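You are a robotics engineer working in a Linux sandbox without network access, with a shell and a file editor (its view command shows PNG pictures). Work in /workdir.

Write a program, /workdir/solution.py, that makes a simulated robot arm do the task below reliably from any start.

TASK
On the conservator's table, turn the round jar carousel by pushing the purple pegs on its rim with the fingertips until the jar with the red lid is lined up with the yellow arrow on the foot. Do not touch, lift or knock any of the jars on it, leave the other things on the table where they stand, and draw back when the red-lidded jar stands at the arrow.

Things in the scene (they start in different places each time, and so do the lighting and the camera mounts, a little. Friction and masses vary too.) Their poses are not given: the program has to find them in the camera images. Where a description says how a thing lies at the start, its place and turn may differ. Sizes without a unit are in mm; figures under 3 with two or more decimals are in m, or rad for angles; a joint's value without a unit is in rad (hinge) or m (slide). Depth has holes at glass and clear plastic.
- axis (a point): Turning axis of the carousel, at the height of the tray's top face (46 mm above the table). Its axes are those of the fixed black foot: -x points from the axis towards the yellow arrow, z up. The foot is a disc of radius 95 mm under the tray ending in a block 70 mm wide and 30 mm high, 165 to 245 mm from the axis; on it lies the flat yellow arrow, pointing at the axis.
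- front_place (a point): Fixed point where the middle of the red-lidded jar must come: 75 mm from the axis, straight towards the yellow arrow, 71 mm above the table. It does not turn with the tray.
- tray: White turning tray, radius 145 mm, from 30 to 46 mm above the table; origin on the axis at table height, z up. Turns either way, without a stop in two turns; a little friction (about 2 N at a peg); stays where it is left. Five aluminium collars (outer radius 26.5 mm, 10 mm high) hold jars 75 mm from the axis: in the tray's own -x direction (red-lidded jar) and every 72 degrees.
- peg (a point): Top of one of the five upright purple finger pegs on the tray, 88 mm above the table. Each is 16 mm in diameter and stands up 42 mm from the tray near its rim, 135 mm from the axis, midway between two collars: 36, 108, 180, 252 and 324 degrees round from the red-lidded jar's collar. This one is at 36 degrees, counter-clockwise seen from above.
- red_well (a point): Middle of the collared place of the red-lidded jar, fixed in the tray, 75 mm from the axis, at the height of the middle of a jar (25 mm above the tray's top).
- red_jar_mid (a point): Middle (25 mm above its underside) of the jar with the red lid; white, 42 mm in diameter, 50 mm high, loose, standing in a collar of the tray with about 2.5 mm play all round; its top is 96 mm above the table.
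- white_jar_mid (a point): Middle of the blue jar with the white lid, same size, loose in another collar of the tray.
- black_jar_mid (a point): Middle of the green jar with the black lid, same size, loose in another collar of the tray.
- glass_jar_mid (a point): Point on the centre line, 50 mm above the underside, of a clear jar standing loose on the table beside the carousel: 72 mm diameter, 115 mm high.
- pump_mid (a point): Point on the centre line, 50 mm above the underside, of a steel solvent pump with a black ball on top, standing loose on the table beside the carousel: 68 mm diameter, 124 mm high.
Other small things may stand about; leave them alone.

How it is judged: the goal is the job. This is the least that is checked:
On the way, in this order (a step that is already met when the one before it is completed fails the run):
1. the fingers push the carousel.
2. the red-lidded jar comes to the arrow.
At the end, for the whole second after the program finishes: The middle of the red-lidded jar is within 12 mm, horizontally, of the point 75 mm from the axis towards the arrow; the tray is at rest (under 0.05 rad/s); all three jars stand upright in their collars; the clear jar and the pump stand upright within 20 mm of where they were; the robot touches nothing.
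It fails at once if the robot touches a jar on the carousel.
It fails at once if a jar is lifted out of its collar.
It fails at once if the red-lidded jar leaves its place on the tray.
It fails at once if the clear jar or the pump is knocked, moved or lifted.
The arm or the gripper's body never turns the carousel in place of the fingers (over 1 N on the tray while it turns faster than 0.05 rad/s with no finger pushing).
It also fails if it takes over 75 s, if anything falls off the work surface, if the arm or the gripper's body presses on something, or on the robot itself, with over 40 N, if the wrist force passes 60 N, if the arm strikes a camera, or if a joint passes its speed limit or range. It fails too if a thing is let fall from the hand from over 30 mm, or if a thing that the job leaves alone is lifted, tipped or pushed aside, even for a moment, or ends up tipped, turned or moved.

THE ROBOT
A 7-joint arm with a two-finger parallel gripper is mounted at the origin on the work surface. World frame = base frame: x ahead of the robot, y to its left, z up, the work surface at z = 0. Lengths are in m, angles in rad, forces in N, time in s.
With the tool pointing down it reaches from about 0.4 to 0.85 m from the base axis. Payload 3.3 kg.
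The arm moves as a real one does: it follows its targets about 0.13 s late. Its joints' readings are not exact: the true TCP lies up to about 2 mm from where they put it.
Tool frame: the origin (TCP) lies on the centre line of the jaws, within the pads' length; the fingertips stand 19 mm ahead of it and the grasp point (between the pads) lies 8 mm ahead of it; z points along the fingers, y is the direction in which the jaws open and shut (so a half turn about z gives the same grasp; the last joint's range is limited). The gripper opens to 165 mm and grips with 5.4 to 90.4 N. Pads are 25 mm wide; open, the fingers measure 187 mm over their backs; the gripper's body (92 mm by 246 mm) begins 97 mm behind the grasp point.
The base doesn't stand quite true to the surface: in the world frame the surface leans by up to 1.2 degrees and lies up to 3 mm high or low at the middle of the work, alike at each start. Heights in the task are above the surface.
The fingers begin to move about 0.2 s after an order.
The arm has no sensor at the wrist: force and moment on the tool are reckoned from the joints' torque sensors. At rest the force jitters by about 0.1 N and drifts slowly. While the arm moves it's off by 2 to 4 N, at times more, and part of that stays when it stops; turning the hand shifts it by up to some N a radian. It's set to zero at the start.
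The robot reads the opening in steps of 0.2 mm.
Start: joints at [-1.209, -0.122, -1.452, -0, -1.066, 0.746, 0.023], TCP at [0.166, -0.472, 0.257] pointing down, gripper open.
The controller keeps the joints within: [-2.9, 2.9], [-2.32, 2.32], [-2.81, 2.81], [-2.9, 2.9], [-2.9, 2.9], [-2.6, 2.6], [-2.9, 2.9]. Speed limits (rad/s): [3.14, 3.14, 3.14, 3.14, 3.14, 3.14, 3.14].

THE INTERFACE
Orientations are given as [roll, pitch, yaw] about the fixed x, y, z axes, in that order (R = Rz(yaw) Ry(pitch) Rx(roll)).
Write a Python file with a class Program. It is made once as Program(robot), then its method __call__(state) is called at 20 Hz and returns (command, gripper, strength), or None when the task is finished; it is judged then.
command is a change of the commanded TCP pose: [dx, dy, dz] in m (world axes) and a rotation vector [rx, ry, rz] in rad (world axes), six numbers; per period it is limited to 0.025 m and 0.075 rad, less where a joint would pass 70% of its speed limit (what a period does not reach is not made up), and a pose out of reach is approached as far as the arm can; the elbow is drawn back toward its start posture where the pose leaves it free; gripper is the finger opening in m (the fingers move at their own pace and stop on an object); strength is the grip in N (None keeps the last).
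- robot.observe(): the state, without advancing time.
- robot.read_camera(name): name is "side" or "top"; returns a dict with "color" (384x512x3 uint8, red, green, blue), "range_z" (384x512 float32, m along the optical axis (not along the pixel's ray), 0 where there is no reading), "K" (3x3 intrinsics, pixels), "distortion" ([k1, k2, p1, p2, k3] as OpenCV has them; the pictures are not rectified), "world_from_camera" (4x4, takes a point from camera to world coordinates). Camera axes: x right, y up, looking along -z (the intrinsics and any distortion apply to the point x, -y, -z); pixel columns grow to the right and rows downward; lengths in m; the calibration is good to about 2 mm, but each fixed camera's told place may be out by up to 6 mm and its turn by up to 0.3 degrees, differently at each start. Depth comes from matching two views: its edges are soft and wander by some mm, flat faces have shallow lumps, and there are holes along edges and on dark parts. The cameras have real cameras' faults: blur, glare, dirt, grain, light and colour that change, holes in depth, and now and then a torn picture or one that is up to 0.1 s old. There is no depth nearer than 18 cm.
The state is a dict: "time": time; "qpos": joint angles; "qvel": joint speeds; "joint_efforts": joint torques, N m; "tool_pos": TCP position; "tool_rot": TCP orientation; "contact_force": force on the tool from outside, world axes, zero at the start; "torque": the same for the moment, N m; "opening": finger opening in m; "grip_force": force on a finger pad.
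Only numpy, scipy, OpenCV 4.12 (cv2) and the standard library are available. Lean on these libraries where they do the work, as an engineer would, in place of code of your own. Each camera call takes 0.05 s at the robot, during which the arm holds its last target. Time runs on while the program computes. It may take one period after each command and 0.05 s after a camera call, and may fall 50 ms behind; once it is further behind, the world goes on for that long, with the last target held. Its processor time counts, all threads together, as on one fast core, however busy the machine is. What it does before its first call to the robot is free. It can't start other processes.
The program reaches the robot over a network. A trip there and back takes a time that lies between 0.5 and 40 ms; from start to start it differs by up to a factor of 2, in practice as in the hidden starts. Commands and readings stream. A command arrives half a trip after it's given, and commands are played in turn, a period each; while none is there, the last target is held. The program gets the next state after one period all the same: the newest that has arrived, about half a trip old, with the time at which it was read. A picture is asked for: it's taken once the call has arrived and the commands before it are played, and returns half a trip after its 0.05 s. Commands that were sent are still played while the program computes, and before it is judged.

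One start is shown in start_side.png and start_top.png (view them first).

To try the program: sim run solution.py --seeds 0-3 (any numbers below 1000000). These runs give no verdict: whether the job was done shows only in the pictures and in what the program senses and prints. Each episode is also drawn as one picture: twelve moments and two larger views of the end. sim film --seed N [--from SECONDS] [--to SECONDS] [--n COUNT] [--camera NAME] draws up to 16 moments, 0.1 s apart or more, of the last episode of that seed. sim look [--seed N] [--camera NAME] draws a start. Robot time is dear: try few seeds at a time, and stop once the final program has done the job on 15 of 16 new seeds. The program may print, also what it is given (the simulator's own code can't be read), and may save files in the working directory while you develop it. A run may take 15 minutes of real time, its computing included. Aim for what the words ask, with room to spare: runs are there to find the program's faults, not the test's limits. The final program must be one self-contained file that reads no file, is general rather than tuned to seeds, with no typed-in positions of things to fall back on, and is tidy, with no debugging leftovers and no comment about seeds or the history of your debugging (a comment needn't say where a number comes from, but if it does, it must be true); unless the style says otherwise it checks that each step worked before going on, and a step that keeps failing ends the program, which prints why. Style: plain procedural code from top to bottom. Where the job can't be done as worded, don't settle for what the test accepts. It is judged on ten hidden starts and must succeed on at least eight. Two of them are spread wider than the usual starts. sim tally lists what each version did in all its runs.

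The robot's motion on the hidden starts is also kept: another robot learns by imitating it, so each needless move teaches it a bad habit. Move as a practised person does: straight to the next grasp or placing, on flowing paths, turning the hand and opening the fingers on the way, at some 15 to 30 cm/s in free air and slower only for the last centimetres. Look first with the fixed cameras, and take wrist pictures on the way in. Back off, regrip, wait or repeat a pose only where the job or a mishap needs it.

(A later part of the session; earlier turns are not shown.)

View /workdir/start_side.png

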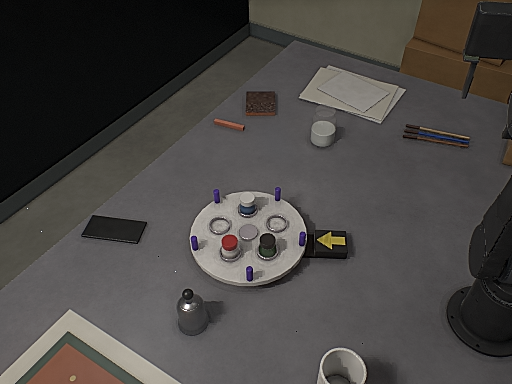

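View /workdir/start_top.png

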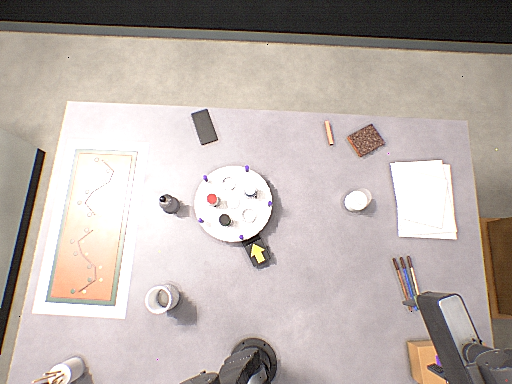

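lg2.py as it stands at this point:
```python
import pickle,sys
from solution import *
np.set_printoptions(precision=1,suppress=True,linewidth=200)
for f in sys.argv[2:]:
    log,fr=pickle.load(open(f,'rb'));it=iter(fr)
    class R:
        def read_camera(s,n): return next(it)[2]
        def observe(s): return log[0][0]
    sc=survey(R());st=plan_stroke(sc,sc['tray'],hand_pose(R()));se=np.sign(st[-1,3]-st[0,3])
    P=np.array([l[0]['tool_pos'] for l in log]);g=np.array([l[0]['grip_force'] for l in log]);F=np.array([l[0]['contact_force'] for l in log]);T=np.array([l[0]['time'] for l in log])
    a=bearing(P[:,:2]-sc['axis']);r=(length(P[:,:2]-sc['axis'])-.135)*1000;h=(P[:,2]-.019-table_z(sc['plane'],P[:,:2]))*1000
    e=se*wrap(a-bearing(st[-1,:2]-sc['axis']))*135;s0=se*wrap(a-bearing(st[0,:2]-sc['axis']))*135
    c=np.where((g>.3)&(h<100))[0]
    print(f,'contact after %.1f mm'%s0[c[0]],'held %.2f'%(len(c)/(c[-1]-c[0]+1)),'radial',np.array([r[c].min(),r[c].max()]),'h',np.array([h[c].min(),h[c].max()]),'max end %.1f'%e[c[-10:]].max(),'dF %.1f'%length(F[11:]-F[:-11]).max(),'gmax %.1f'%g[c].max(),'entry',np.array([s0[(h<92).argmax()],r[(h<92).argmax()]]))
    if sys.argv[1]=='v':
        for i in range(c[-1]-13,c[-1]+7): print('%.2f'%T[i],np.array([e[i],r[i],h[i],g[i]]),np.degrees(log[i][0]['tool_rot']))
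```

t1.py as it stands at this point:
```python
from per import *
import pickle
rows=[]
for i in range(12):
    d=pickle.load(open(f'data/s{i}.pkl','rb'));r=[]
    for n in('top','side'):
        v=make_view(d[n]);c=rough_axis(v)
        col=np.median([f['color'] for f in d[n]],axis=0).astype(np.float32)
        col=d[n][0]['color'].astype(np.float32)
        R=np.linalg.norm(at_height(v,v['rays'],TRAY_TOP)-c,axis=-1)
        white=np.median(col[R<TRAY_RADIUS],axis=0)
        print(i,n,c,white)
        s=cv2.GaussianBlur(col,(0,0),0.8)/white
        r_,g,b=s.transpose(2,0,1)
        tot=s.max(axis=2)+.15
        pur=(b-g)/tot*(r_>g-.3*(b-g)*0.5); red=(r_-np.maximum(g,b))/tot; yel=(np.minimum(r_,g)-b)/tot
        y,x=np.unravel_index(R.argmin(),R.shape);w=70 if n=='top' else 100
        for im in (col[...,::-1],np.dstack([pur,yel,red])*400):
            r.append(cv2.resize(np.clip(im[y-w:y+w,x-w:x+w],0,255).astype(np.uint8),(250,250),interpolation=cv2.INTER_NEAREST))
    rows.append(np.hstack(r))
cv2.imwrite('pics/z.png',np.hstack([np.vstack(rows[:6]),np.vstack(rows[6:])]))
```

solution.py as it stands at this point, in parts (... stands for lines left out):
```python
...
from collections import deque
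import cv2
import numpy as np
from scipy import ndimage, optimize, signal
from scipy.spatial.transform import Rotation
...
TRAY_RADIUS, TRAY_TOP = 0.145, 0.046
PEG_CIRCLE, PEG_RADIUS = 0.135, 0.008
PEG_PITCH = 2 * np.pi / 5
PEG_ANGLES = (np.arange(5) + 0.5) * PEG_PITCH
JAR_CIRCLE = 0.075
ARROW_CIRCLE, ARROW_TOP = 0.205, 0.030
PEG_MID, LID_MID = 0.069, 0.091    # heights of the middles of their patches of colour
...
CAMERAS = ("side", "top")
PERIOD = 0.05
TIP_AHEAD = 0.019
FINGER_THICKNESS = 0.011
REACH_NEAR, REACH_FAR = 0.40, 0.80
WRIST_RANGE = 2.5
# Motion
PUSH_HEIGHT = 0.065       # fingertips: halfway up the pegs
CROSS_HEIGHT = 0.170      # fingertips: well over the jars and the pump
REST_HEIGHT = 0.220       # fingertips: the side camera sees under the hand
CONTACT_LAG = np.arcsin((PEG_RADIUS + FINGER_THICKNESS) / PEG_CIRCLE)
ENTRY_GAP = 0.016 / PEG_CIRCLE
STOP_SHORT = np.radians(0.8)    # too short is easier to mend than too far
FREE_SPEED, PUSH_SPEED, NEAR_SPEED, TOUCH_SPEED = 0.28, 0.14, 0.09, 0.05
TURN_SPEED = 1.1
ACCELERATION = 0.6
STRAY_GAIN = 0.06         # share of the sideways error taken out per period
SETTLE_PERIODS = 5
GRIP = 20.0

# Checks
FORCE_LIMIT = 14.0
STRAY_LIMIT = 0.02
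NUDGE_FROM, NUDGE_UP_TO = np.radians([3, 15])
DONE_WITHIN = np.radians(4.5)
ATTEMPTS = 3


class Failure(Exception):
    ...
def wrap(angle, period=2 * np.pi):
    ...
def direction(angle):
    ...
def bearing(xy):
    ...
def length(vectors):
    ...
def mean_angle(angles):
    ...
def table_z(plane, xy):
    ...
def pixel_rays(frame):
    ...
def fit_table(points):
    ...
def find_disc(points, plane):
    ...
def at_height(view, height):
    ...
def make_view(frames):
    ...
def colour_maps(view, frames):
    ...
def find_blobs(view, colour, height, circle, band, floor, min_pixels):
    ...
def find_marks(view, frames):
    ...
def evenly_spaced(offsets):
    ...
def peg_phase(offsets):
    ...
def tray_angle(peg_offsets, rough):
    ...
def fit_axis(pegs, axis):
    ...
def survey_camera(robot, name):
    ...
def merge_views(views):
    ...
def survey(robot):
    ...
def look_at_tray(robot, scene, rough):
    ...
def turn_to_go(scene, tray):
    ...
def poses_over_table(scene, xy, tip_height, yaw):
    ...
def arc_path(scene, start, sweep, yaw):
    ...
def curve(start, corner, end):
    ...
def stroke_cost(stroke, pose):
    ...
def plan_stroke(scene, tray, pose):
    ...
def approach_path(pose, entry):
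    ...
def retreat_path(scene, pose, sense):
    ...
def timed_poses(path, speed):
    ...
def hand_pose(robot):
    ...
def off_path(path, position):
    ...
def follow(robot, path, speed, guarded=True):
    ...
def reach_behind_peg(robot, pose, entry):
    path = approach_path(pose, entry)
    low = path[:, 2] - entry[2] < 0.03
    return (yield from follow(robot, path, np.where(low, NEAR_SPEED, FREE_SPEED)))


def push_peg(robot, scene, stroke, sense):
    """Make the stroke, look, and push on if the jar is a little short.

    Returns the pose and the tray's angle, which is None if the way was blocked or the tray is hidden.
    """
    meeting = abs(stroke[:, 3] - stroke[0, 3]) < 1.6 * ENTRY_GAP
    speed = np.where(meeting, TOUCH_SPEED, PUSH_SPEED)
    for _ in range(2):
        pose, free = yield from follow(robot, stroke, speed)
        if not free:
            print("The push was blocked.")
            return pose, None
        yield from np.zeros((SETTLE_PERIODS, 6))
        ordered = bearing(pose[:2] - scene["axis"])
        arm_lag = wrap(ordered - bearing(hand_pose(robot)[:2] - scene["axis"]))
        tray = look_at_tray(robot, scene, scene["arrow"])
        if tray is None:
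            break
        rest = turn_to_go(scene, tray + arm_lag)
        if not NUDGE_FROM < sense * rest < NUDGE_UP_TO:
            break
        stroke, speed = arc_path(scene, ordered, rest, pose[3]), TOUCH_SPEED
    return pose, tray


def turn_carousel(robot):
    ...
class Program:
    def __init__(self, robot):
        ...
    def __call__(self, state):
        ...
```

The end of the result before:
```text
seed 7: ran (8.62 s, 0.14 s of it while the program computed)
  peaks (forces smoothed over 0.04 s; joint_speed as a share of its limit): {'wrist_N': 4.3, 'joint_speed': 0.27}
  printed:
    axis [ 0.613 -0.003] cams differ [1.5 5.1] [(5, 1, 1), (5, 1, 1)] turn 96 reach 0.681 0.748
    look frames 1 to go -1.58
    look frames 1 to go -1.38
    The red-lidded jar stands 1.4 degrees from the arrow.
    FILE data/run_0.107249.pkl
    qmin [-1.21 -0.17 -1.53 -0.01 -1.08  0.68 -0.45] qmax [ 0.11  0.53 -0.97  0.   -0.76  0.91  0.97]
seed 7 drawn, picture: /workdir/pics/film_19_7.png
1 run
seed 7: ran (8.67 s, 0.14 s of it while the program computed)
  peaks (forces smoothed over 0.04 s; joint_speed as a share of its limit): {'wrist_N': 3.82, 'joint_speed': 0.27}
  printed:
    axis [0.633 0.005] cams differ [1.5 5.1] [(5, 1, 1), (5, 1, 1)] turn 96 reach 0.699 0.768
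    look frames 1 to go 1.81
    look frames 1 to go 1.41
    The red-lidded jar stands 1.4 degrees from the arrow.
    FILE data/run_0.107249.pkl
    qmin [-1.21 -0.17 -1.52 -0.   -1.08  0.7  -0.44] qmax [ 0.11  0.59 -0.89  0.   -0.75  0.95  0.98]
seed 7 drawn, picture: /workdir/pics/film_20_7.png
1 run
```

```bash
cd /workdir; mk(){ cat solution.py tail.txt > $1; cat >> $1 <<E
_s=survey
def survey(robot):
    sc=_s(robot); $2; return sc
E
}
mk devA.py 'sc["axis"]=sc["axis"]+[0,-0.012]'
mk devB.py 'sc["axis"]=sc["axis"]+[0,0.014]'
mk devC.py 'sc["tray"]+=np.radians(15)'
mk devD.py 'sc["tray"]+=np.radians(30)'
for v in A B C D; do sim run dev$v.py --seeds 7 | grep -v -e FILE -e '1 run'; done
```

```text
seed 7: ran (9.22 s, 0.14 s of it while the program computed)
  peaks (forces smoothed over 0.04 s; joint_speed as a share of its limit): {'wrist_N': 4.2, 'joint_speed': 0.28}
  printed:
    axis [ 0.623 -0.011] cams differ [1.5 5.1] [(5, 1, 1), (5, 1, 1)] turn 96 reach 0.692 0.758
    look frames 1 to go 3.97
    look frames 1 to go -2.49
    look frames 1 to go -2.2
    The red-lidded jar stands 2.2 degrees from the arrow.
    qmin [-1.21 -0.16 -1.52 -0.01 -1.08  0.7  -0.52] qmax [ 0.11  0.55 -0.95  0.   -0.75  0.92  0.96]
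seed 7 drawn, picture: /workdir/pics/film_21_7.png
seed 7: ran (12.77 s, 0.14 s of it while the program computed)
  peaks (forces smoothed over 0.04 s; joint_speed as a share of its limit): {'wrist_N': 3.79, 'joint_speed': 0.3}
  printed:
    axis [0.623 0.015] cams differ [1.5 5.1] [(5, 1, 1), (5, 1, 1)] turn 96 reach 0.687 0.758
    look frames 1 to go -4.21
    look frames 1 to go -4.67
    The red-lidded jar stands 4.7 degrees from the arrow.
    axis [0.623 0.015] cams differ [1.5 5.1] [(5, 1, 1), (5, 1, 1)] turn -11 reach 0.704 0.721
    look frames 1 to go -4.82
    look frames 1 to go -1.16
    look frames 1 to go -1.04
    The red-lidded jar stands 1.0 degrees from the arrow.
    qmin [-1.21 -0.17 -1.53 -0.01 -1.08  0.69 -0.84] qmax [ 0.2   0.56 -0.92  0.   -0.76  0.94  1.  ]
seed 7 drawn, picture: /workdir/pics/film_22_7.png
seed 7: ran (10.52 s, 0.14 s of it while the program computed)
  peaks (forces smoothed over 0.04 s; joint_speed as a share of its limit): {'wrist_N': 41.96, 'joint_speed': 0.36}
  printed:
    axis [0.623 0.001] cams differ [1.5 5.1] [(5, 1, 1), (5, 1, 1)] turn 81 reach 0.562 0.73
    The fingers did not get down behind the peg.
    look frames 1 to go 88.28
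    The red-lidded jar stands 88.3 degrees from the arrow.
    axis [0.623 0.001] cams differ [1.5 5.1] [(5, 1, 1), (5, 1, 1)] turn 94 reach 0.535 0.73
    look frames 1 to go 0.45
    look frames 1 to go 0.26
    The red-lidded jar stands 0.3 degrees from the arrow.
    qmin [-1.21 -0.23 -1.66 -0.01 -1.1   0.54  0.02] qmax [-0.1   0.49 -1.    0.   -0.78  0.9   2.2 ]
seed 7 drawn, picture: /workdir/pics/film_23_7.png
seed 7: ran (12.42 s, 0.14 s of it while the program computed)
  peaks (forces smoothed over 0.04 s; joint_speed as a share of its limit): {'wrist_N': 3.26, 'joint_speed': 0.34}
  printed:
    axis [0.623 0.001] cams differ [1.5 5.1] [(5, 1, 1), (5, 1, 1)] turn 66 reach 0.596 0.73
    look frames 1 to go 72.31
    look frames 1 to go 72.2
    The red-lidded jar stands 72.2 degrees from the arrow.
    axis [0.623 0.001] cams differ [1.5 5.1] [(5, 1, 1), (5, 1, 1)] turn 78 reach 0.721 0.758
    look frames 1 to go 0.37
    look frames 1 to go 0.06
    The red-lidded jar stands 0.1 degrees from the arrow.
    qmin [-1.21 -0.2  -1.57 -0.01 -1.09  0.59 -0.44] qmax [ 0.11  0.56 -0.93  0.   -0.75  0.93  1.67]
seed 7 drawn, picture: /workdir/pics/film_24_7.png
```

```bash
cd /workdir; sim run devA.py --seeds 7 | grep -e look; sed -i 's/c\[-1\]-13/c[-1]-30/' lg2.py; python3 lg2.py v data/run_0.107249.pkl
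python3 - <<'E'
import pickle,cv2,numpy as np
from solution import *
log,fr=pickle.load(open(f'data/run_0.107249.pkl','rb'));print([(n,t) for n,t,_ in fr]);it=iter(fr)
class R:
    def read_camera(s,n): return next(it)[2]
sc=survey(R());v=sc['views'][0]
for x in fr[6:]:
    p=find_marks(v,[x[2]])[0]-v['axis'];print(np.degrees(wrap(bearing(p)-sc['arrow']-PEG_PITCH/2,PEG_PITCH)),length(p))
cv2.imwrite('pics/z.png',cv2.resize(np.hstack([x[2]['color'][110:290,160:330,::-1] for x in fr[6:9]]),None,fx=3.5,fy=3.5,interpolation=cv2.INTER_CUBIC))
E
```

View /workdir/pics/z.png

```text
    look frames 1 to go 3.97
    look frames 1 to go -2.49
    look frames 1 to go -2.2
data/run_0.107249.pkl contact after 16.4 mm held 1.00 radial [-9.8 11.2] h [64.5 65.8] max end 4.1 dF 5.2 gmax 2.5 entry [-5.  11.5]
5.16 [-106.3    3.7   65.5    1.2] [-179.7    0.5  173. ]
5.21 [-99.6   2.8  65.5   1.2] [-179.7    0.5  175.9]
5.26 [-92.7   2.1  65.5   1.3] [-179.7    0.5  178.8]
5.31 [-85.6   1.4  65.5   1.3] [-179.7    0.5 -178.3]
5.36 [-78.2   0.9  65.3   1.3] [-179.8    0.5 -175.4]
5.41 [-71.    0.6  65.3   1.3] [-179.8    0.5 -172.4]
5.46 [-64.1   0.4  65.3   1.2] [-179.8    0.5 -169.5]
5.51 [-57.3   0.   65.2   1.2] [-179.7    0.5 -166.6]
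5.56 [-50.4  -0.7  65.2   1.2] [-179.7    0.5 -163.7]
5.61 [-43.4  -1.5  65.1   1.2] [-179.7    0.5 -160.8]
5.66 [-36.5  -2.3  65.    1.2] [-179.7    0.5 -157.9]
5.71 [-29.8  -3.1  65.    1.1] [-179.7    0.5 -155.3]
5.76 [-23.5  -3.5  65.    1.1] [-179.7    0.5 -153.1]
5.81 [-17.6  -3.6  65.    1.1] [-179.7    0.4 -151.3]
5.86 [-13.6  -4.2  64.9   0.6] [-179.8    0.3 -150. ]
5.91 [-12.   -4.6  64.8   0.7] [-179.8    0.3 -149.5]
5.96 [-11.2  -5.2  64.8   0.7] [-179.8    0.3 -149.1]
6.01 [-10.8  -5.8  64.9   0.7] [-179.8    0.2 -149. ]
6.06 [-10.6  -6.2  64.9   0.7] [-179.8    0.2 -148.9]
6.16 [-10.3  -6.9  65.2   0.7] [-179.9    0.1 -148.9]
6.21 [-10.1  -7.2  65.3   0.7] [-179.9    0.1 -148.8]
6.26 [-9.9 -7.7 65.5  0.8] [-179.9    0.1 -148.5]
6.31 [-9.6 -8.7 65.6  0.7] [-179.9    0.1 -148. ]
6.36 [-8.1 -9.2 65.8  1.2] [-179.9    0.  -147.2]
6.41 [-4.5 -9.5 65.7  1.1] [ 180.    -0.  -146.3]
6.46 [-1.5 -9.5 65.8  0.8] [ 180.    -0.1 -145.6]
6.51 [ 1.  -9.6 65.7  0.8] [ 179.9   -0.2 -145.1]
6.56 [ 2.8 -9.8 65.7  0.8] [ 179.9   -0.3 -144.8]
6.61 [ 3.9 -9.6 65.6  0.8] [ 179.8   -0.3 -144.7]
6.66 [ 4.1 -9.2 65.6  0.7] [ 179.9   -0.3 -144.4]
6.77 [ 4.1 -8.3 65.5  0.4] [ 179.9   -0.2 -144.4]
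6.82 [ 4.  -8.3 65.5  0. ] [ 179.9   -0.1 -144.4]
6.87 [ 3.9 -8.3 65.6  0. ] [ 179.9   -0.1 -144.5]
6.92 [ 3.2 -8.3 66.8  0. ] [ 179.9   -0.1 -144.5]
6.97 [ 1.6 -8.  69.9  0. ] [ 179.9   -0.1 -144.5]
7.02 [-0.3 -7.5 74.3  0. ] [ 179.9   -0.  -144.6]
7.07 [-2.1 -7.2 79.9  0. ] [ 179.9   -0.  -144.6]
[('side', 0.05), ('side', 0.1083), ('side', 0.1583), ('top', 0.2833), ('top', 0.3417), ('top', 0.3917), ('side', 6.1083), ('side', 6.7167), ('side', 7.9167)]
[-4.05862585 -3.76227601 -4.05401899 -4.04792422 -3.91834945] [0.13584798 0.13439772 0.13552758 0.1354513  0.13500383]
[2.32697666 2.25530455 1.80290777 3.87172631 2.19112444] [0.13552155 0.13669983 0.13389821 0.13622511 0.13511945]
[2.02031115 2.08262334 2.16514766 2.56417881 2.15173193] [0.13576815 0.13478277 0.13566331 0.13562083 0.13539039]
```

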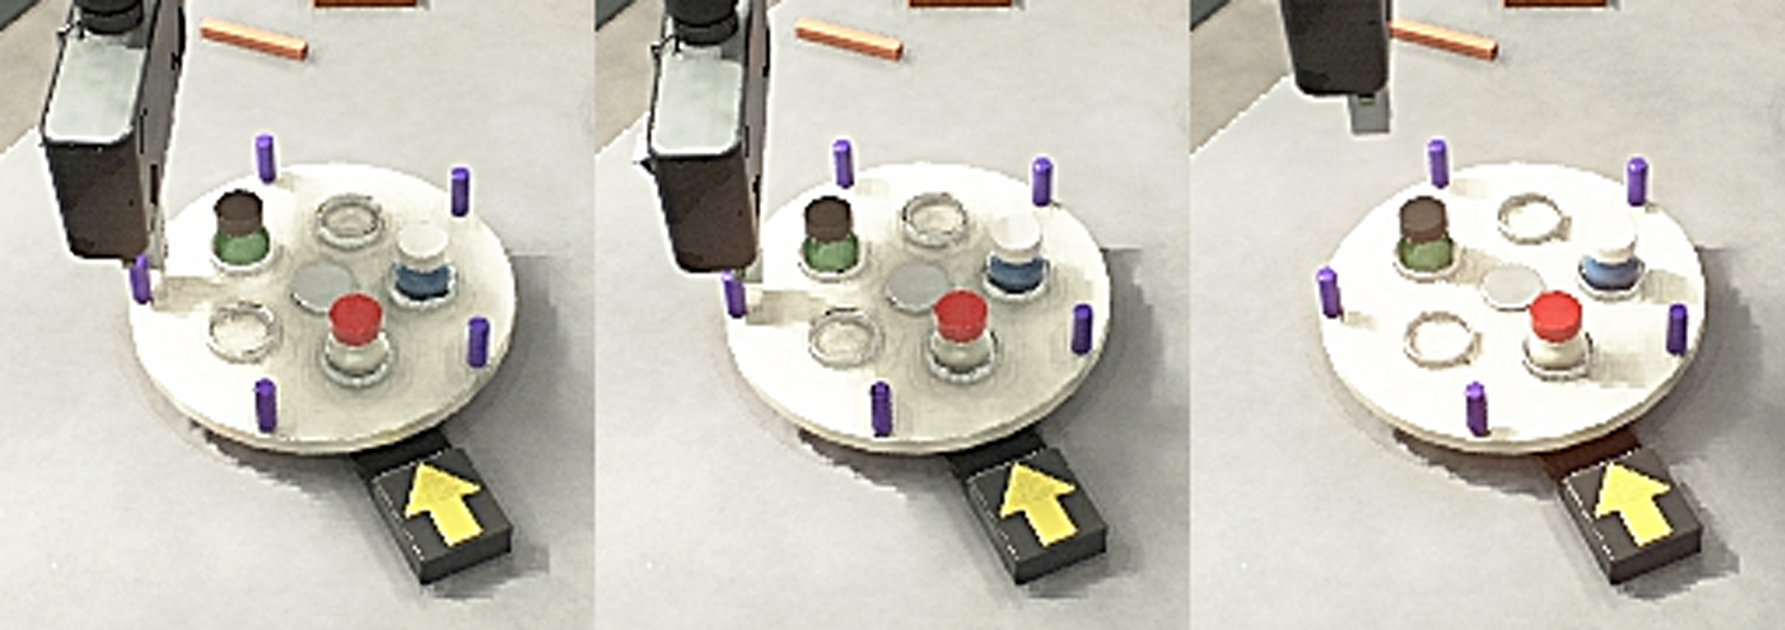

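```bash
cd /workdir; python3 - <<'E'
s=open('solution.py').read()
s=s.replace('arc_path(scene, ordered, rest, pose[3])','arc_path(scene, ordered, rest - sense * STOP_SHORT, pose[3])')
s=s.replace('entry[2] < 0.03','entry[2] < 0.04').replace('0.28, 0.14, 0.09, 0.05','0.28, 0.14, 0.08, 0.05').replace('FORCE_LIMIT = 14.0','FORCE_LIMIT = 13.0')
open('solution.py','w').write(s)
E
cat solution.py; sim run solution.py --seeds 100-107
```

```text
"""Turn the jar carousel by a peg until the red-lidded jar stands at the arrow.

Look with both cameras, set the closed fingers down behind one peg, sweep it
round in one stroke, draw back, and check the result.

A hand pose is [x, y, z, yaw] of the TCP, the fingers pointing down. Angles on
the carousel are bearings about its axis; the tray's angle is that of the
red-lidded jar's collar. Heights are measured from the table.
"""
from collections import deque

import cv2
import numpy as np
from scipy import ndimage, optimize, signal
from scipy.spatial.transform import Rotation

# Carousel
TRAY_RADIUS, TRAY_TOP = 0.145, 0.046
PEG_CIRCLE, PEG_RADIUS = 0.135, 0.008
PEG_PITCH = 2 * np.pi / 5
PEG_ANGLES = (np.arange(5) + 0.5) * PEG_PITCH
JAR_CIRCLE = 0.075
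ARROW_CIRCLE, ARROW_TOP = 0.205, 0.030
PEG_MID, LID_MID = 0.069, 0.091    # heights of the middles of their patches of colour

# Robot
CAMERAS = ("side", "top")
PERIOD = 0.05
TIP_AHEAD = 0.019
FINGER_THICKNESS = 0.011
REACH_NEAR, REACH_FAR = 0.40, 0.80
WRIST_RANGE = 2.5

# Motion
PUSH_HEIGHT = 0.065       # fingertips: halfway up the pegs
CROSS_HEIGHT = 0.170      # fingertips: well over the jars and the pump
REST_HEIGHT = 0.220       # fingertips: the side camera sees under the hand
CONTACT_LAG = np.arcsin((PEG_RADIUS + FINGER_THICKNESS) / PEG_CIRCLE)
ENTRY_GAP = 0.016 / PEG_CIRCLE
STOP_SHORT = np.radians(0.8)    # too short is easier to mend than too far
FREE_SPEED, PUSH_SPEED, NEAR_SPEED, TOUCH_SPEED = 0.28, 0.14, 0.08, 0.05
TURN_SPEED = 1.1
ACCELERATION = 0.6
STRAY_GAIN = 0.06         # share of the sideways error taken out per period
SETTLE_PERIODS = 5
GRIP = 20.0

# Checks
FORCE_LIMIT = 13.0
STRAY_LIMIT = 0.02
NUDGE_FROM, NUDGE_UP_TO = np.radians([3, 15])
DONE_WITHIN = np.radians(4.5)
ATTEMPTS = 3


class Failure(Exception):
    """A step that could not be made to work."""


# ---------------------------------------------------------------- geometry

def wrap(angle, period=2 * np.pi):
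    return (angle + period / 2) % period - period / 2


def direction(angle):
    return np.stack([np.cos(angle), np.sin(angle)], axis=-1)


def bearing(xy):
    return np.arctan2(xy[..., 1], xy[..., 0])


def length(vectors):
    return np.linalg.norm(vectors, axis=-1)


def mean_angle(angles):
    return bearing(direction(np.asarray(angles)).sum(axis=0))


def table_z(plane, xy):
    return xy @ plane[:2] + plane[2]


# ------------------------------------------------------------------ seeing

def pixel_rays(frame):
    """World direction of each pixel's ray, scaled to unit depth."""
    rows, cols = frame["range_z"].shape
    pixels = np.mgrid[:rows, :cols][::-1].reshape(2, -1).T.astype(np.float32)
    x, y = cv2.undistortPoints(pixels[:, None], frame["K"], frame["distortion"])[:, 0].T
    rays = np.c_[x, -y, -np.ones_like(x)] @ frame["world_from_camera"][:3, :3].T
    return rays.reshape(rows, cols, 3)


def fit_table(points):
    """Plane z = a x + b y + c through the points that lie near z = 0."""
    plane = np.zeros(3)
    for band in (0.04, 0.015, 0.008, 0.005):
        near = points[abs(points[:, 2] - table_z(plane, points[:, :2])) < band]
        plane = np.linalg.lstsq(np.c_[near[:, :2], np.ones(len(near))], near[:, 2], rcond=None)[0]
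    return plane


def find_disc(points, plane):
    """Rough centre of the tray: where its disc best matches the points at its height."""
    cell = 0.005
    level = abs(points[:, 2] - table_z(plane, points[:, :2]) - TRAY_TOP) < 0.008
    edges = np.arange(-1.1, 1.1, cell)
    filled = np.histogram2d(*points[level, :2].T, bins=[edges, edges])[0] > 0
    radius = np.hypot(*np.mgrid[-36:37, -36:37]) * cell
    disc = np.where(radius < TRAY_RADIUS, 1.0, -1.0) * (radius < TRAY_RADIUS + 0.035)
    match = signal.fftconvolve(filled, disc, mode="same")
    return edges[list(np.unravel_index(match.argmax(), match.shape))] + cell / 2


def at_height(view, height):
    """Where each pixel's ray passes the given height."""
    eye, rays, plane = view["eye"], view["rays"], view["plane"]
    depth = (table_z(plane, eye[:2]) + height - eye[2]) / (rays[..., 2] - rays[..., :2] @ plane[:2])
    return eye[:2] + rays[..., :2] * depth[..., None]


def make_view(frames):
    """One camera's table plane, rough carousel axis, and window on the carousel."""
    eye, rays = frames[0]["world_from_camera"][:3, 3], pixel_rays(frames[0])
    depth = np.median([frame["range_z"] for frame in frames], axis=0)
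    points = eye + rays[depth > 0] * depth[depth > 0, None]
    points = points[length(points[:, :2]) < 1.1]
    plane = fit_table(points[::7])
    view = {"eye": eye, "rays": rays, "plane": plane, "axis": find_disc(points, plane)}
    around = length(at_height(view, TRAY_TOP) - view["axis"]) < 2 * TRAY_RADIUS
    left, top, width, height = cv2.boundingRect(around.astype(np.uint8))
    if width == 0:
        return None
    window = np.s_[top:top + height, left:left + width]
    return {**view, "window": window, "rays": rays[window]}


def colour_maps(view, frames):
    """How purple, red and yellow each pixel is, taking the tray as white."""
    picture = np.median([frame["color"][view["window"]] for frame in frames], axis=0)
    tray = length(at_height(view, TRAY_TOP) - view["axis"]) < TRAY_RADIUS
    white = np.percentile(picture[tray], 70, axis=0) + 1
    r, g, b = cv2.split(cv2.GaussianBlur(picture, (0, 0), 0.8) / white)
    purple = ndimage.white_tophat((b - g) / (b + 0.1), size=13) * (r - g > 0.15 * (g - b))
    return purple, r - np.maximum(g, b), np.minimum(r, g) - b


def find_blobs(view, colour, height, circle, band, floor, min_pixels):
    """Centres of the patches of a colour on a circle about the axis, strongest first."""
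    xy = at_height(view, height)
    colour = colour * (abs(length(xy - view["axis"]) - circle) < band)
    labels, count = ndimage.label(colour > max(floor, 0.35 * colour.max()))
    blobs = [labels == label for label in range(1, count + 1)]
    blobs = [blob for blob in blobs if blob.sum() >= min_pixels]
    blobs.sort(key=lambda blob: -colour[blob].sum())
    return np.reshape([np.average(xy[blob], axis=0, weights=colour[blob]) for blob in blobs], (-1, 2))


def find_marks(view, frames):
    """Places of the pegs, the red lid and the arrow; an array is empty for what is hidden."""
    purple, red, yellow = colour_maps(view, frames)
    pegs = find_blobs(view, purple, PEG_MID, PEG_CIRCLE, band=0.045, floor=0.07, min_pixels=6)
    lid = find_blobs(view, red, LID_MID, JAR_CIRCLE, band=0.035, floor=0.12, min_pixels=35)
    arrow = find_blobs(view, yellow, ARROW_TOP, ARROW_CIRCLE, band=0.045, floor=0.10, min_pixels=50)
    return pegs, lid[:1], arrow[:1]


def evenly_spaced(offsets):
    """Mask of the largest set of offsets from the axis that lie as the pegs do."""
    on_circle = abs(length(offsets) - PEG_CIRCLE) < 0.014
    angles = bearing(offsets)
    agree = (abs(wrap(angles[:, None] - angles, PEG_PITCH)) < np.radians(6)) & on_circle
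    return max(agree, key=np.sum, default=on_circle)


def peg_phase(offsets):
    """The tray's angle, up to a whole number of pitches, from pegs' offsets from the axis."""
    return mean_angle(5 * bearing(offsets)) / 5 - PEG_ANGLES[0]


def tray_angle(peg_offsets, rough):
    """The tray's angle: the pegs give it finely, and the rough angle tells which collar."""
    return rough + wrap(peg_phase(peg_offsets) - rough, PEG_PITCH)


def fit_axis(pegs, axis):
    """Centre of the regular pentagon through the pegs."""
    angles = bearing(pegs - axis)
    corners = angles + wrap(peg_phase(pegs - axis) + PEG_ANGLES[0] - angles, PEG_PITCH)
    fit = optimize.least_squares(
        lambda p: (p[:2] + PEG_CIRCLE * direction(corners + p[2]) - pegs).ravel(),
        [*axis, 0.0], loss="soft_l1", f_scale=0.0015)
    return fit.x[:2]


def survey_camera(robot, name):
    """One camera's view, with the axis and the marks' offsets from it; None if the pegs don't show."""
    frames = [robot.read_camera(name) for _ in range(3)]
    view = make_view(frames)
    if view is None:
        return None
    pegs, lid, arrow = find_marks(view, frames)
    pegs = pegs[evenly_spaced(pegs - view["axis"])]
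    if len(pegs) < 3:
        return None
    axis = fit_axis(pegs, view["axis"])
    return {**view, "name": name, "axis": axis,
            "pegs": pegs - axis, "lid": lid - axis, "arrow": arrow - axis}


def merge_views(views):
    """Average the views, and with them the cameras' errors; None if a mark is missing or they disagree."""
    pegs, lids, arrows, axes, planes = (
        np.vstack([view[key] for view in views]) for key in ("pegs", "lid", "arrow", "axis", "plane"))
    if len(lids) == 0 or len(arrows) == 0:
        return None
    axis = axes.mean(axis=0)
    tray = tray_angle(pegs, mean_angle(bearing(lids)))
    arrow = mean_angle(bearing(arrows))
    if (length(axes - axis).max() > 0.018
            or length(lids - JAR_CIRCLE * direction(tray)).max() > 0.015
            or abs(wrap(bearing(arrows) - arrow)).max() > np.radians(2.5)):
        return None
    return {"views": views, "axis": axis, "plane": planes.mean(axis=0), "tray": tray, "arrow": arrow}


def survey(robot):
    """Find the carousel with both cameras, or on the last attempt with either."""
    for attempt in range(1, ATTEMPTS + 1):
        views = [view for name in CAMERAS if (view := survey_camera(robot, name))]
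        needed = len(CAMERAS) if attempt < ATTEMPTS else 1
        if len(views) >= needed and (scene := merge_views(views)):
            return scene
    raise Failure("the cameras give no consistent view of the pegs, the red lid and the arrow")


def look_at_tray(robot, scene, rough):
    """The tray's angle now, or None if too little shows. A rough angle, if any, stands in for a hidden lid."""
    for attempt in range(1, ATTEMPTS + 1):
        needed = 3 if attempt < ATTEMPTS else 2
        offsets = np.empty((0, 2))
        for view in scene["views"]:
            pegs, lid, _ = find_marks(view, [robot.read_camera(view["name"])])
            offsets = np.r_[offsets, pegs - view["axis"]]
            if len(lid):
                rough = bearing(lid[0] - view["axis"])
            good = offsets[evenly_spaced(offsets)]
            if len(good) >= needed and rough is not None:
                return tray_angle(good, rough)
    return None


# ---------------------------------------------------------------- planning

def turn_to_go(scene, tray):
    return wrap(scene["arrow"] - tray)


def poses_over_table(scene, xy, tip_height, yaw):
    z = table_z(scene["plane"], xy) + tip_height + TIP_AHEAD
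    return np.stack([xy[..., 0], xy[..., 1], z, yaw], axis=-1)


def arc_path(scene, start, sweep, yaw):
    """Along the pegs' circle, the hand turning so that a finger's flat back stays square to the peg."""
    turned = np.linspace(0, sweep, 200)
    xy = scene["axis"] + PEG_CIRCLE * direction(start + turned)
    return poses_over_table(scene, xy, PUSH_HEIGHT, yaw + turned)


def curve(start, corner, end):
    """Quadratic Bezier curve."""
    t = np.linspace(0, 1, 60)[:, None]
    return (1 - t) ** 2 * start + 2 * t * (1 - t) * corner + t ** 2 * end


def stroke_cost(stroke, pose):
    """Effort to get to a stroke and make it, plus penalties for straining the reach or the wrist."""
    travel = length(stroke[0, :2] - pose[:2]) / FREE_SPEED + 0.4 * abs(stroke[0, 3] - pose[3]) / TURN_SPEED
    push = abs(stroke[-1, 3] - stroke[0, 3]) * PEG_CIRCLE / PUSH_SPEED
    reach = length(stroke[:, :2])
    overreach = max(0, REACH_NEAR - reach.min(), reach.max() - REACH_FAR)
    wrist = abs(stroke[:, 3] - bearing(stroke) - np.pi).max()
    return travel + 2 * push + 200 * overreach + 50 * max(0, wrist - WRIST_RANGE)


def plan_stroke(scene, tray, pose):
    """The handiest stroke, over pegs, senses and hand turns, that brings the jar to the arrow."""
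    short_way = turn_to_go(scene, tray)
    strokes = []
    for turn in (short_way, short_way - np.sign(short_way) * 2 * np.pi):
        sense = np.sign(turn)
        for start in tray + PEG_ANGLES - sense * (CONTACT_LAG + ENTRY_GAP):
            nearest_yaw = pose[3] + wrap(start - pose[3], np.pi)
            for yaw in (nearest_yaw, nearest_yaw - np.pi, nearest_yaw + np.pi):
                strokes.append(arc_path(scene, start, turn + sense * (ENTRY_GAP - STOP_SHORT), yaw))
    return min(strokes, key=lambda stroke: stroke_cost(stroke, pose))


def approach_path(pose, entry):
    """Across, bowing out only to keep clear of the base, and round one bend down to the entry."""
    above = entry + [0, 0, CROSS_HEIGHT - PUSH_HEIGHT, 0]
    middle = (pose + above) / 2
    middle[:2] *= max(1, 2 * REACH_NEAR / length(middle[:2]) - 1)
    bend_start = above + (middle - above) * min(0.5, 0.09 / length((middle - above)[:3]))
    bend_end = above - [0, 0, 0.06, 0]
    return np.r_[curve(pose, middle, bend_start),
                 curve(bend_start, above, bend_end)[1:],
                 np.linspace(bend_end, entry, 30)[1:]]


def retreat_path(scene, pose, sense):
    """Up and off the peg, curving back towards the base once over the jars."""
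    behind = -sense * direction(bearing(pose[:2] - scene["axis"]) + np.pi / 2)
    eased = pose + [*(0.008 * behind), 0.008, 0]
    clear = eased + [0, 0, 0.07, 0]
    top = poses_over_table(scene, clear[:2], REST_HEIGHT, pose[3])
    top[2] = max(top[2], clear[2] + 0.02)
    back = np.clip(length(top[:2]) - REACH_NEAR, 0.005, 0.05)
    rest = top - [*(back * direction(bearing(top))), 0, 0]
    return np.r_[curve(pose, eased, clear), curve(clear, (clear + 3 * top) / 4, rest)[1:]]


def timed_poses(path, speed):
    """One pose per period along a path, from rest to rest, within the speed given for each point."""
    steps = np.diff(path, axis=0)
    distance = length(steps[:, :3])
    along = np.r_[0, np.cumsum(distance)]
    turning = TURN_SPEED * distance / np.maximum(abs(steps[:, 3]), 1e-9)
    squared = np.minimum(speed, np.r_[0, turning[:-1], 0]) ** 2
    ramp = 2 * ACCELERATION * along
    squared = np.minimum.accumulate(squared - ramp) + ramp
    squared = np.minimum.accumulate((squared + ramp)[::-1])[::-1] - ramp
    speed = np.sqrt(np.maximum(squared, 0))
    times = np.r_[0, np.cumsum(2 * distance / (speed[:-1] + speed[1:]))]
    ticks = np.linspace(0, times[-1], int(np.ceil(times[-1] / PERIOD)) + 1)[1:]
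    return np.column_stack([np.interp(ticks, times, column) for column in path.T])


# ------------------------------------------------------------------ moving

def hand_pose(robot):
    state = robot.observe()
    neutral_yaw = bearing(state["tool_pos"]) + np.pi
    return np.r_[state["tool_pos"], neutral_yaw + wrap(state["tool_rot"][2] - neutral_yaw)]


def off_path(path, position):
    """How far a position lies to the side of a path; lag along the path doesn't count."""
    nearest = length(path[:-1, :3] - position).argmin()
    ahead, offset = path[nearest + 1, :3] - path[nearest, :3], position - path[nearest, :3]
    return offset - ahead * (offset @ ahead) / (ahead @ ahead)


def follow(robot, path, speed, guarded=True):
    """Move along a path. Returns the last pose ordered and whether the way was free.

    The force reading drifts as the arm moves, so only a quick change counts as an obstacle.
    """
    pose, forces = path[0], deque(maxlen=12)
    for target in timed_poses(path, speed):
        state = robot.observe()
        forces.append(state["contact_force"])
        stray = off_path(path, state["tool_pos"])
        if guarded and (length(forces[-1] - forces[0]) > FORCE_LIMIT or length(stray) > STRAY_LIMIT):
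            return pose, False
        step, pose = target - pose, target
        yield np.r_[step[:3] - STRAY_GAIN * stray, 0, 0, step[3]]
    return pose, True


def reach_behind_peg(robot, pose, entry):
    path = approach_path(pose, entry)
    low = path[:, 2] - entry[2] < 0.04
    return (yield from follow(robot, path, np.where(low, NEAR_SPEED, FREE_SPEED)))


def push_peg(robot, scene, stroke, sense):
    """Make the stroke, look, and push on if the jar is a little short.

    Returns the pose and the tray's angle, which is None if the way was blocked or the tray is hidden.
    """
    meeting = abs(stroke[:, 3] - stroke[0, 3]) < 1.6 * ENTRY_GAP
    speed = np.where(meeting, TOUCH_SPEED, PUSH_SPEED)
    for _ in range(2):
        pose, free = yield from follow(robot, stroke, speed)
        if not free:
            print("The push was blocked.")
            return pose, None
        yield from np.zeros((SETTLE_PERIODS, 6))
        ordered = bearing(pose[:2] - scene["axis"])
        arm_lag = wrap(ordered - bearing(hand_pose(robot)[:2] - scene["axis"]))
        tray = look_at_tray(robot, scene, scene["arrow"])
        if tray is None:
            break
        rest = turn_to_go(scene, tray + arm_lag)
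        if not NUDGE_FROM < sense * rest < NUDGE_UP_TO:
            break
        stroke, speed = arc_path(scene, ordered, rest - sense * STOP_SHORT, pose[3]), TOUCH_SPEED
    return pose, tray


def turn_carousel(robot):
    """The whole job; yields one arm command per period."""
    scene = survey(robot)
    tray, pose = scene["tray"], hand_pose(robot)
    for _ in range(ATTEMPTS):
        stroke = plan_stroke(scene, tray, pose)
        sense = np.sign(stroke[-1, 3] - stroke[0, 3])

        pose, free = yield from reach_behind_peg(robot, pose, stroke[0])
        if free:
            pose, tray = yield from push_peg(robot, scene, stroke, sense)
        else:
            print("The fingers did not get down behind the peg.")

        pose, _ = yield from follow(robot, retreat_path(scene, pose, sense), FREE_SPEED, guarded=False)
        tray = look_at_tray(robot, scene, tray)
        if length(robot.observe()["tool_pos"] - pose[:3]) > 0.03:
            raise Failure("the arm did not draw back as ordered")
        if tray is None:
            raise Failure("the tray cannot be seen to check where the jar stands")
        error = abs(turn_to_go(scene, tray))
        print(f"The red-lidded jar stands {np.degrees(error):.1f} degrees from the arrow.")
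        if error < DONE_WITHIN:
            return
    raise Failure(f"the red-lidded jar is not at the arrow after {ATTEMPTS} attempts")


class Program:
    def __init__(self, robot):
        self.steps = turn_carousel(robot)

    def __call__(self, state):
        try:
            return next(self.steps), 0.0, GRIP
        except StopIteration:
            return None
        except Failure as failure:
            print(f"Stopped: {failure}")
            return None
seed 100: ran (7.67 s)
  peaks (forces smoothed over 0.04 s; joint_speed as a share of its limit): {'wrist_N': 3.52, 'joint_speed': 0.31}
  printed:
    The red-lidded jar stands 1.8 degrees from the arrow.
seed 101: ran (9.17 s)
  peaks (forces smoothed over 0.04 s; joint_speed as a share of its limit): {'wrist_N': 3.76, 'joint_speed': 0.43}
  printed:
    The red-lidded jar stands 1.1 degrees from the arrow.
seed 102: ran (9.23 s)
  peaks (forces smoothed over 0.04 s; joint_speed as a share of its limit): {'wrist_N': 3.5, 'joint_speed': 0.32}
  printed:
    The red-lidded jar stands 0.3 degrees from the arrow.
seed 103: ran (8.92 s)
  peaks (forces smoothed over 0.04 s; joint_speed as a share of its limit): {'wrist_N': 3.86, 'joint_speed': 0.31}
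  printed:
    The red-lidded jar stands 1.2 degrees from the arrow.
seed 104: ran (14.29 s)
  peaks (forces smoothed over 0.04 s; joint_speed as a share of its limit): {'wrist_N': 3.8, 'joint_speed': 0.35}
  printed:
    The red-lidded jar stands 4.7 degrees from the arrow.
    The red-lidded jar stands 2.3 degrees from the arrow.
seed 105: ran (9.92 s)
  peaks (forces smoothed over 0.04 s; joint_speed as a share of its limit): {'wrist_N': 3.67, 'joint_speed': 0.35}
  printed:
    The red-lidded jar stands 2.6 degrees from the arrow.
seed 106: ran (8.4 s)
  peaks (forces smoothed over 0.04 s; joint_speed as a share of its limit): {'wrist_N': 3.61, 'joint_speed': 0.46}
  printed:
    The red-lidded jar stands 2.1 degrees from the arrow.
seed 107: ran (7.23 s)
  peaks (forces smoothed over 0.04 s; joint_speed as a share of its limit): {'wrist_N': 3.19, 'joint_speed': 0.36}
  printed:
    The red-lidded jar stands 0.6 degrees from the arrow.
seed 100 drawn, picture: /workdir/pics/film_33_100.png
seed 101 drawn, picture: /workdir/pics/film_33_101.png
seed 102 drawn, picture: /workdir/pics/film_33_102.png
seed 103 drawn, picture: /workdir/pics/film_33_103.png
seed 104 drawn, picture: /workdir/pics/film_33_104.png
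seed 105 drawn, picture: /workdir/pics/film_33_105.png
seed 106 drawn, picture: /workdir/pics/film_33_106.png
seed 107 drawn, picture: /workdir/pics/film_33_107.png
8 run
```

```bash
cd /workdir; sed -i '/import Rotation/d' solution.py; cat solution.py tail.txt > dev.py; sim run dev.py --seeds 104-105 | tee o.txt; set -- $(grep FILE o.txt | awk '{print $2}'); sed -i 's/c\[-1\]-30/c[-1]-22/' lg2.py; python3 lg2.py v $1;python3 lg2.py q $2
```

View /workdir/pics/film_33_104.png

```text
seed 104: ran (14.42 s, 0.13 s of it while the program computed)
  peaks (forces smoothed over 0.04 s; joint_speed as a share of its limit): {'wrist_N': 3.79, 'joint_speed': 0.35}
  printed:
    axis [0.52  0.014] cams differ [-3.1  1.4] [(5, 1, 1), (5, 1, 1)] turn -161 reach 0.51 0.655
    look frames 1 to go 3.03
    look frames 1 to go 4.77
    The red-lidded jar stands 4.8 degrees from the arrow.
    axis [0.52  0.014] cams differ [-3.1  1.4] [(5, 1, 1), (5, 1, 1)] turn 11 reach 0.445 0.469
    look frames 1 to go 4.01
    look frames 1 to go 1.85
    look frames 1 to go 2.27
    The red-lidded jar stands 2.3 degrees from the arrow.
    FILE data/run_0.131324.pkl
    qmin [-1.21 -0.36 -1.87 -0.   -1.16  0.48 -0.83] qmax [ 0.24  0.3  -1.36  0.   -0.84  0.75  2.06]
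seed 105: ran (10.07 s, 0.14 s of it while the program computed)
  peaks (forces smoothed over 0.04 s; joint_speed as a share of its limit): {'wrist_N': 3.71, 'joint_speed': 0.35}
  printed:
    axis [0.583 0.139] cams differ [-11.  -14.9] [(5, 1, 1), (5, 1, 1)] turn 175 reach 0.555 0.734
    look frames 1 to go 4.64
    look frames 1 to go 2.71
    The red-lidded jar stands 2.7 degrees from the arrow.
    FILE data/run_0.115270.pkl
    qmin [-1.21 -0.31 -1.66 -0.   -1.13  0.55 -0.86] qmax [ 0.42  0.5  -1.11  0.   -0.77  0.85  1.8 ]
seed 104 drawn, picture: /workdir/pics/film_35_104.png
seed 105 drawn, picture: /workdir/pics/film_35_105.png
2 run
data/run_0.131324.pkl contact after 25.4 mm held 0.52 radial [-0.3  3.9] h [64.7 65.9] max end 41.5 dF 5.5 gmax 1.4 entry [ 1.5 -1.2]
10.83 [57.1 -0.2 62.2  0. ] [-179.9    0.    56.4]
10.88 [54.7 -0.2 62.3  0. ] [-179.9    0.    57.5]
10.93 [52.2 -0.2 62.4  0. ] [-179.9    0.    58.5]
10.98 [49.7 -0.3 62.6  0. ] [-179.9    0.    59.5]
11.03 [47.3 -0.2 62.8  0. ] [-179.9    0.    60.6]
11.08 [45.1 -0.3 62.9  0. ] [-179.9    0.    61.5]
11.13 [43.1 -0.5 63.2  0. ] [179.9  -0.   62. ]
11.18 [42.3 -0.5 63.5  0. ] [179.9  -0.   62.2]
11.23 [42.9 -0.2 63.9  0. ] [-179.9    0.    62.3]
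11.28 [43.2 -0.  64.2  0. ] [-179.8    0.    62.4]
11.40 [42.4 -0.1 64.9  0. ] [-179.9    0.    62.4]
11.45 [42.1 -0.1 65.1  0. ] [-179.9    0.    62.4]
11.50 [42.  -0.  65.   0.8] [-179.9    0.    62.5]
11.55 [41.5 -0.  65.1  1. ] [-179.8    0.    63. ]
11.60 [39.9  0.1 65.1  0.9] [-179.8    0.    63.6]
11.65 [38.   0.1 65.1  0.8] [-179.9    0.    64.2]
11.70 [36.7  0.2 65.1  0.7] [-179.9    0.    64.6]
11.75 [36.1  0.2 65.1  0.7] [-179.9   -0.    64.8]
11.80 [35.9  0.2 65.1  0.7] [-179.9   -0.    64.8]
11.85 [35.9  0.2 65.1  0.7] [-179.9   -0.    64.8]
11.96 [35.9  0.2 65.1  0.7] [-179.9   -0.    64.9]
12.01 [35.8  0.2 65.1  0.7] [-179.9    0.    64.9]
12.06 [35.9  0.2 65.2  0.3] [-179.9   -0.    64.9]
12.11 [35.9  0.1 66.3  0. ] [-180.    -0.    64.9]
12.16 [36.2  0.  69.   0. ] [179.9  -0.   64.9]
12.21 [37.  -0.  73.1  0. ] [179.9  -0.   64.9]
12.26 [38.5 -0.  78.6  0. ] [179.9  -0.   64.9]
12.31 [40.5  0.  85.6  0. ] [-180.    -0.    64.9]
12.36 [41.6 -0.  93.8  0. ] [-179.9   -0.    65. ]
data/run_0.115270.pkl contact after 13.7 mm held 0.99 radial [-1.5  1. ] h [63.8 68.1] max end -2.2 dF 7.0 gmax 2.9 entry [0.7 1.4]
```

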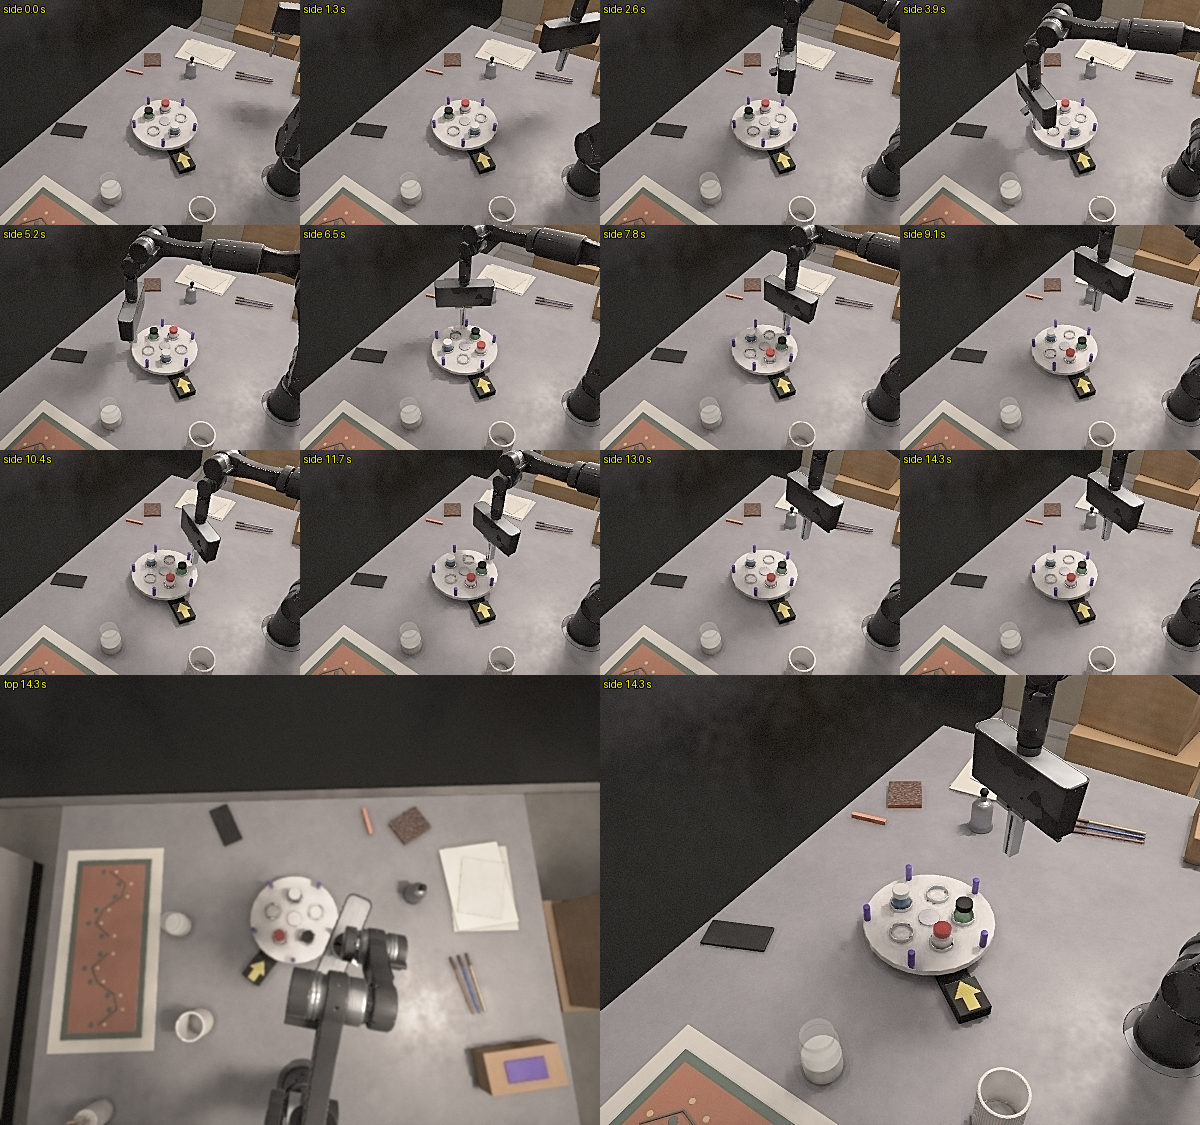

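```bash
cd /workdir; python3 - <<'E'
import pickle,glob,numpy as np
for f in glob.glob('data/run*.pkl'):
    log,_=pickle.load(open(f,'rb'));print('free-air pad force max',max(l[0]['grip_force'] for l in log if l[0]['tool_pos'][2]>.125))
s=open('solution.py').read()
s=s.replace('''def follow(robot, path, speed, guarded=True):
    """Move along a path. Returns the last pose ordered and whether the way was free.

''','''def follow(robot, path, speed, guarded=True, until_touch=False):
    """Move along a path. Returns the last pose ordered, and "arrived", "touched" or "blocked".

''')
s=s.replace('''            return pose, False
''','''            return pose, "blocked"
        if until_touch and state["grip_force"] > TOUCH_FORCE:
            return pose, "touched"
''').replace('return pose, True','return pose, "arrived"')
a=s.index('def reach_behind_peg');b=s.index('        pose, _ = yield from follow(robot, retreat')
s=s[:a]+'''def meet_peg(robot, scene, pose, entry, sense):
    """Come down behind the peg and on to it. Where it is felt corrects the place of the scene's axis."""
    path = approach_path(pose, entry)
    low = path[:, 2] - entry[2] < 0.04
    pose, outcome = yield from follow(robot, path, np.where(low, NEAR_SPEED, FREE_SPEED))
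    if outcome == "blocked":
        return pose, outcome
    start = angle_about_axis(scene, entry)
    path = arc_path(scene, start, 2 * sense * ENTRY_GAP, entry[3])
    pose, outcome = yield from follow(robot, path, TOUCH_SPEED, until_touch=True)
    if outcome == "touched":
        expected, felt = start + sense * ENTRY_GAP, angle_about_axis(scene, hand_pose(robot))
        scene["axis"] = scene["axis"] + PEG_CIRCLE * (direction(felt) - direction(expected))
    return pose, outcome


def push_peg(robot, scene, pose, sweep, sense):
    """Sweep the peg round, look, and push on if the jar is a little short.

    Returns the pose and the tray's angle, which is None if the way was blocked or the tray is hidden.
    """
    for speed in (PUSH_SPEED, TOUCH_SPEED):
        path = arc_path(scene, angle_about_axis(scene, pose), sweep - sense * STOP_SHORT, pose[3])
        pose, outcome = yield from follow(robot, path, speed)
        if outcome == "blocked":
            print("The push was blocked.")
            return pose, None
        yield from np.zeros((SETTLE_PERIODS, 6))
        arm_lag = angle_about_axis(scene, pose) - angle_about_axis(scene, hand_pose(robot))
        tray = look_at_tray(robot, scene, scene["arrow"])
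        if tray is None:
            break
        sweep = turn_to_go(scene, tray + arm_lag)
        if not NUDGE_FROM < sense * sweep < NUDGE_UP_TO:
            break
    return pose, tray


def turn_carousel(robot):
    """The whole job; yields one arm command per period."""
    scene = survey(robot)
    tray, pose = scene["tray"], hand_pose(robot)
    for _ in range(ATTEMPTS):
        entry, sweep = plan_stroke(scene, tray, pose)
        start, sense = angle_about_axis(scene, entry), np.sign(sweep)

        pose, outcome = yield from meet_peg(robot, scene, pose, entry, sense)
        if outcome == "blocked":
            print("The way to the peg was blocked.")
        else:
            sweep -= wrap(angle_about_axis(scene, pose) - start)
            pose, tray = yield from push_peg(robot, scene, pose, sweep, sense)

'''+s[b:]
s=s.replace('sense * (ENTRY_GAP - STOP_SHORT)','sense * ENTRY_GAP').replace('radians(0.8)','radians(1.0)')
s=s.replace('''    return min(strokes, key=lambda stroke: stroke_cost(stroke, pose))
''','''    best = min(strokes, key=lambda stroke: stroke_cost(stroke, pose))
    return best[0], best[-1, 3] - best[0, 3]
''').replace('"""The handiest stroke, over pegs, senses and hand turns, that brings the jar to the arrow."""','"""Entry pose and sweep of the handiest stroke that brings the jar to the arrow."""')
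s=s.replace('def poses_over_table','''def angle_about_axis(scene, pose):
    return bearing(pose[:2] - scene["axis"])


def poses_over_table''').replace('direction(bearing(pose[:2] - scene["axis"]) + np.pi / 2)','direction(angle_about_axis(scene, pose) + np.pi / 2)')
s=s.replace('FORCE_LIMIT = 13.0','TOUCH_FORCE = 0.2\nFORCE_LIMIT = 13.0')
open('solution.py','w').write(s)
t=open('tail.txt').read();t=t[:t.index('_plan=')]+'''_meet=meet_peg
def meet_peg(robot,scene,pose,entry,sense):
    a=scene['axis'].copy();r=yield from _meet(robot,scene,pose,entry,sense)
    print(r[1],'sense',sense,'axis',a.round(3),'shift',((scene['axis']-a)*1000).round(1));return r
'''
open('tail.txt','w').write(t)
E
cat solution.py tail.txt > dev.py; sim run dev.py --seeds 104-105;  sim run dev.py --seeds 9
```

```text
free-air pad force max 0.0
free-air pad force max 0.0
free-air pad force max 0.0
free-air pad force max 0.0
free-air pad force max 0.0
free-air pad force max 0.0
free-air pad force max 0.0
free-air pad force max 0.0
free-air pad force max 0.0
seed 104: ran (10.43 s, 0.13 s of it while the program computed)
  peaks (forces smoothed over 0.04 s; joint_speed as a share of its limit): {'wrist_N': 3.49, 'joint_speed': 0.33}
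  printed:
    touched sense -1.0 axis [0.52  0.014] shift [ 7.  -5.4]
    look frames 1 to go -1.73
    look frames 1 to go 0.17
    The red-lidded jar stands 0.2 degrees from the arrow.
    FILE data/run_0.131324.pkl
    qmin [-1.21 -0.36 -1.71 -0.   -1.16  0.51 -0.83] qmax [ 0.24  0.32 -1.34  0.   -0.83  0.75  1.59]
seed 105: ran (10.12 s, 0.14 s of it while the program computed)
  peaks (forces smoothed over 0.04 s; joint_speed as a share of its limit): {'wrist_N': 3.71, 'joint_speed': 0.36}
  printed:
    touched sense 1.0 axis [0.583 0.139] shift [-1.   0.1]
    look frames 1 to go 4.37
    look frames 1 to go 2.26
    The red-lidded jar stands 2.3 degrees from the arrow.
    FILE data/run_0.115270.pkl
    qmin [-1.21 -0.31 -1.66 -0.   -1.13  0.55 -0.85] qmax [ 0.42  0.5  -1.12  0.   -0.78  0.85  1.8 ]
seed 104 drawn, picture: /workdir/pics/film_37_104.png
seed 105 drawn, picture: /workdir/pics/film_37_105.png
2 run
seed 9: ran (8.23 s, 0.16 s of it while the program computed)
  peaks (forces smoothed over 0.04 s; joint_speed as a share of its limit): {'wrist_N': 3.69, 'joint_speed': 0.27}
  printed:
    touched sense 1.0 axis [ 0.613 -0.017] shift [-4.2 -2.3]
    look frames 1 to go -1.72
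    look frames 1 to go -1.91
    The red-lidded jar stands 1.9 degrees from the arrow.
    FILE data/run_0.138839.pkl
    qmin [-1.21 -0.16 -1.52 -0.   -1.08  0.68 -0.02] qmax [-0.    0.52 -0.95  0.   -0.77  0.92  0.97]
seed 9 drawn, picture: /workdir/pics/film_38_9.png
1 run
```

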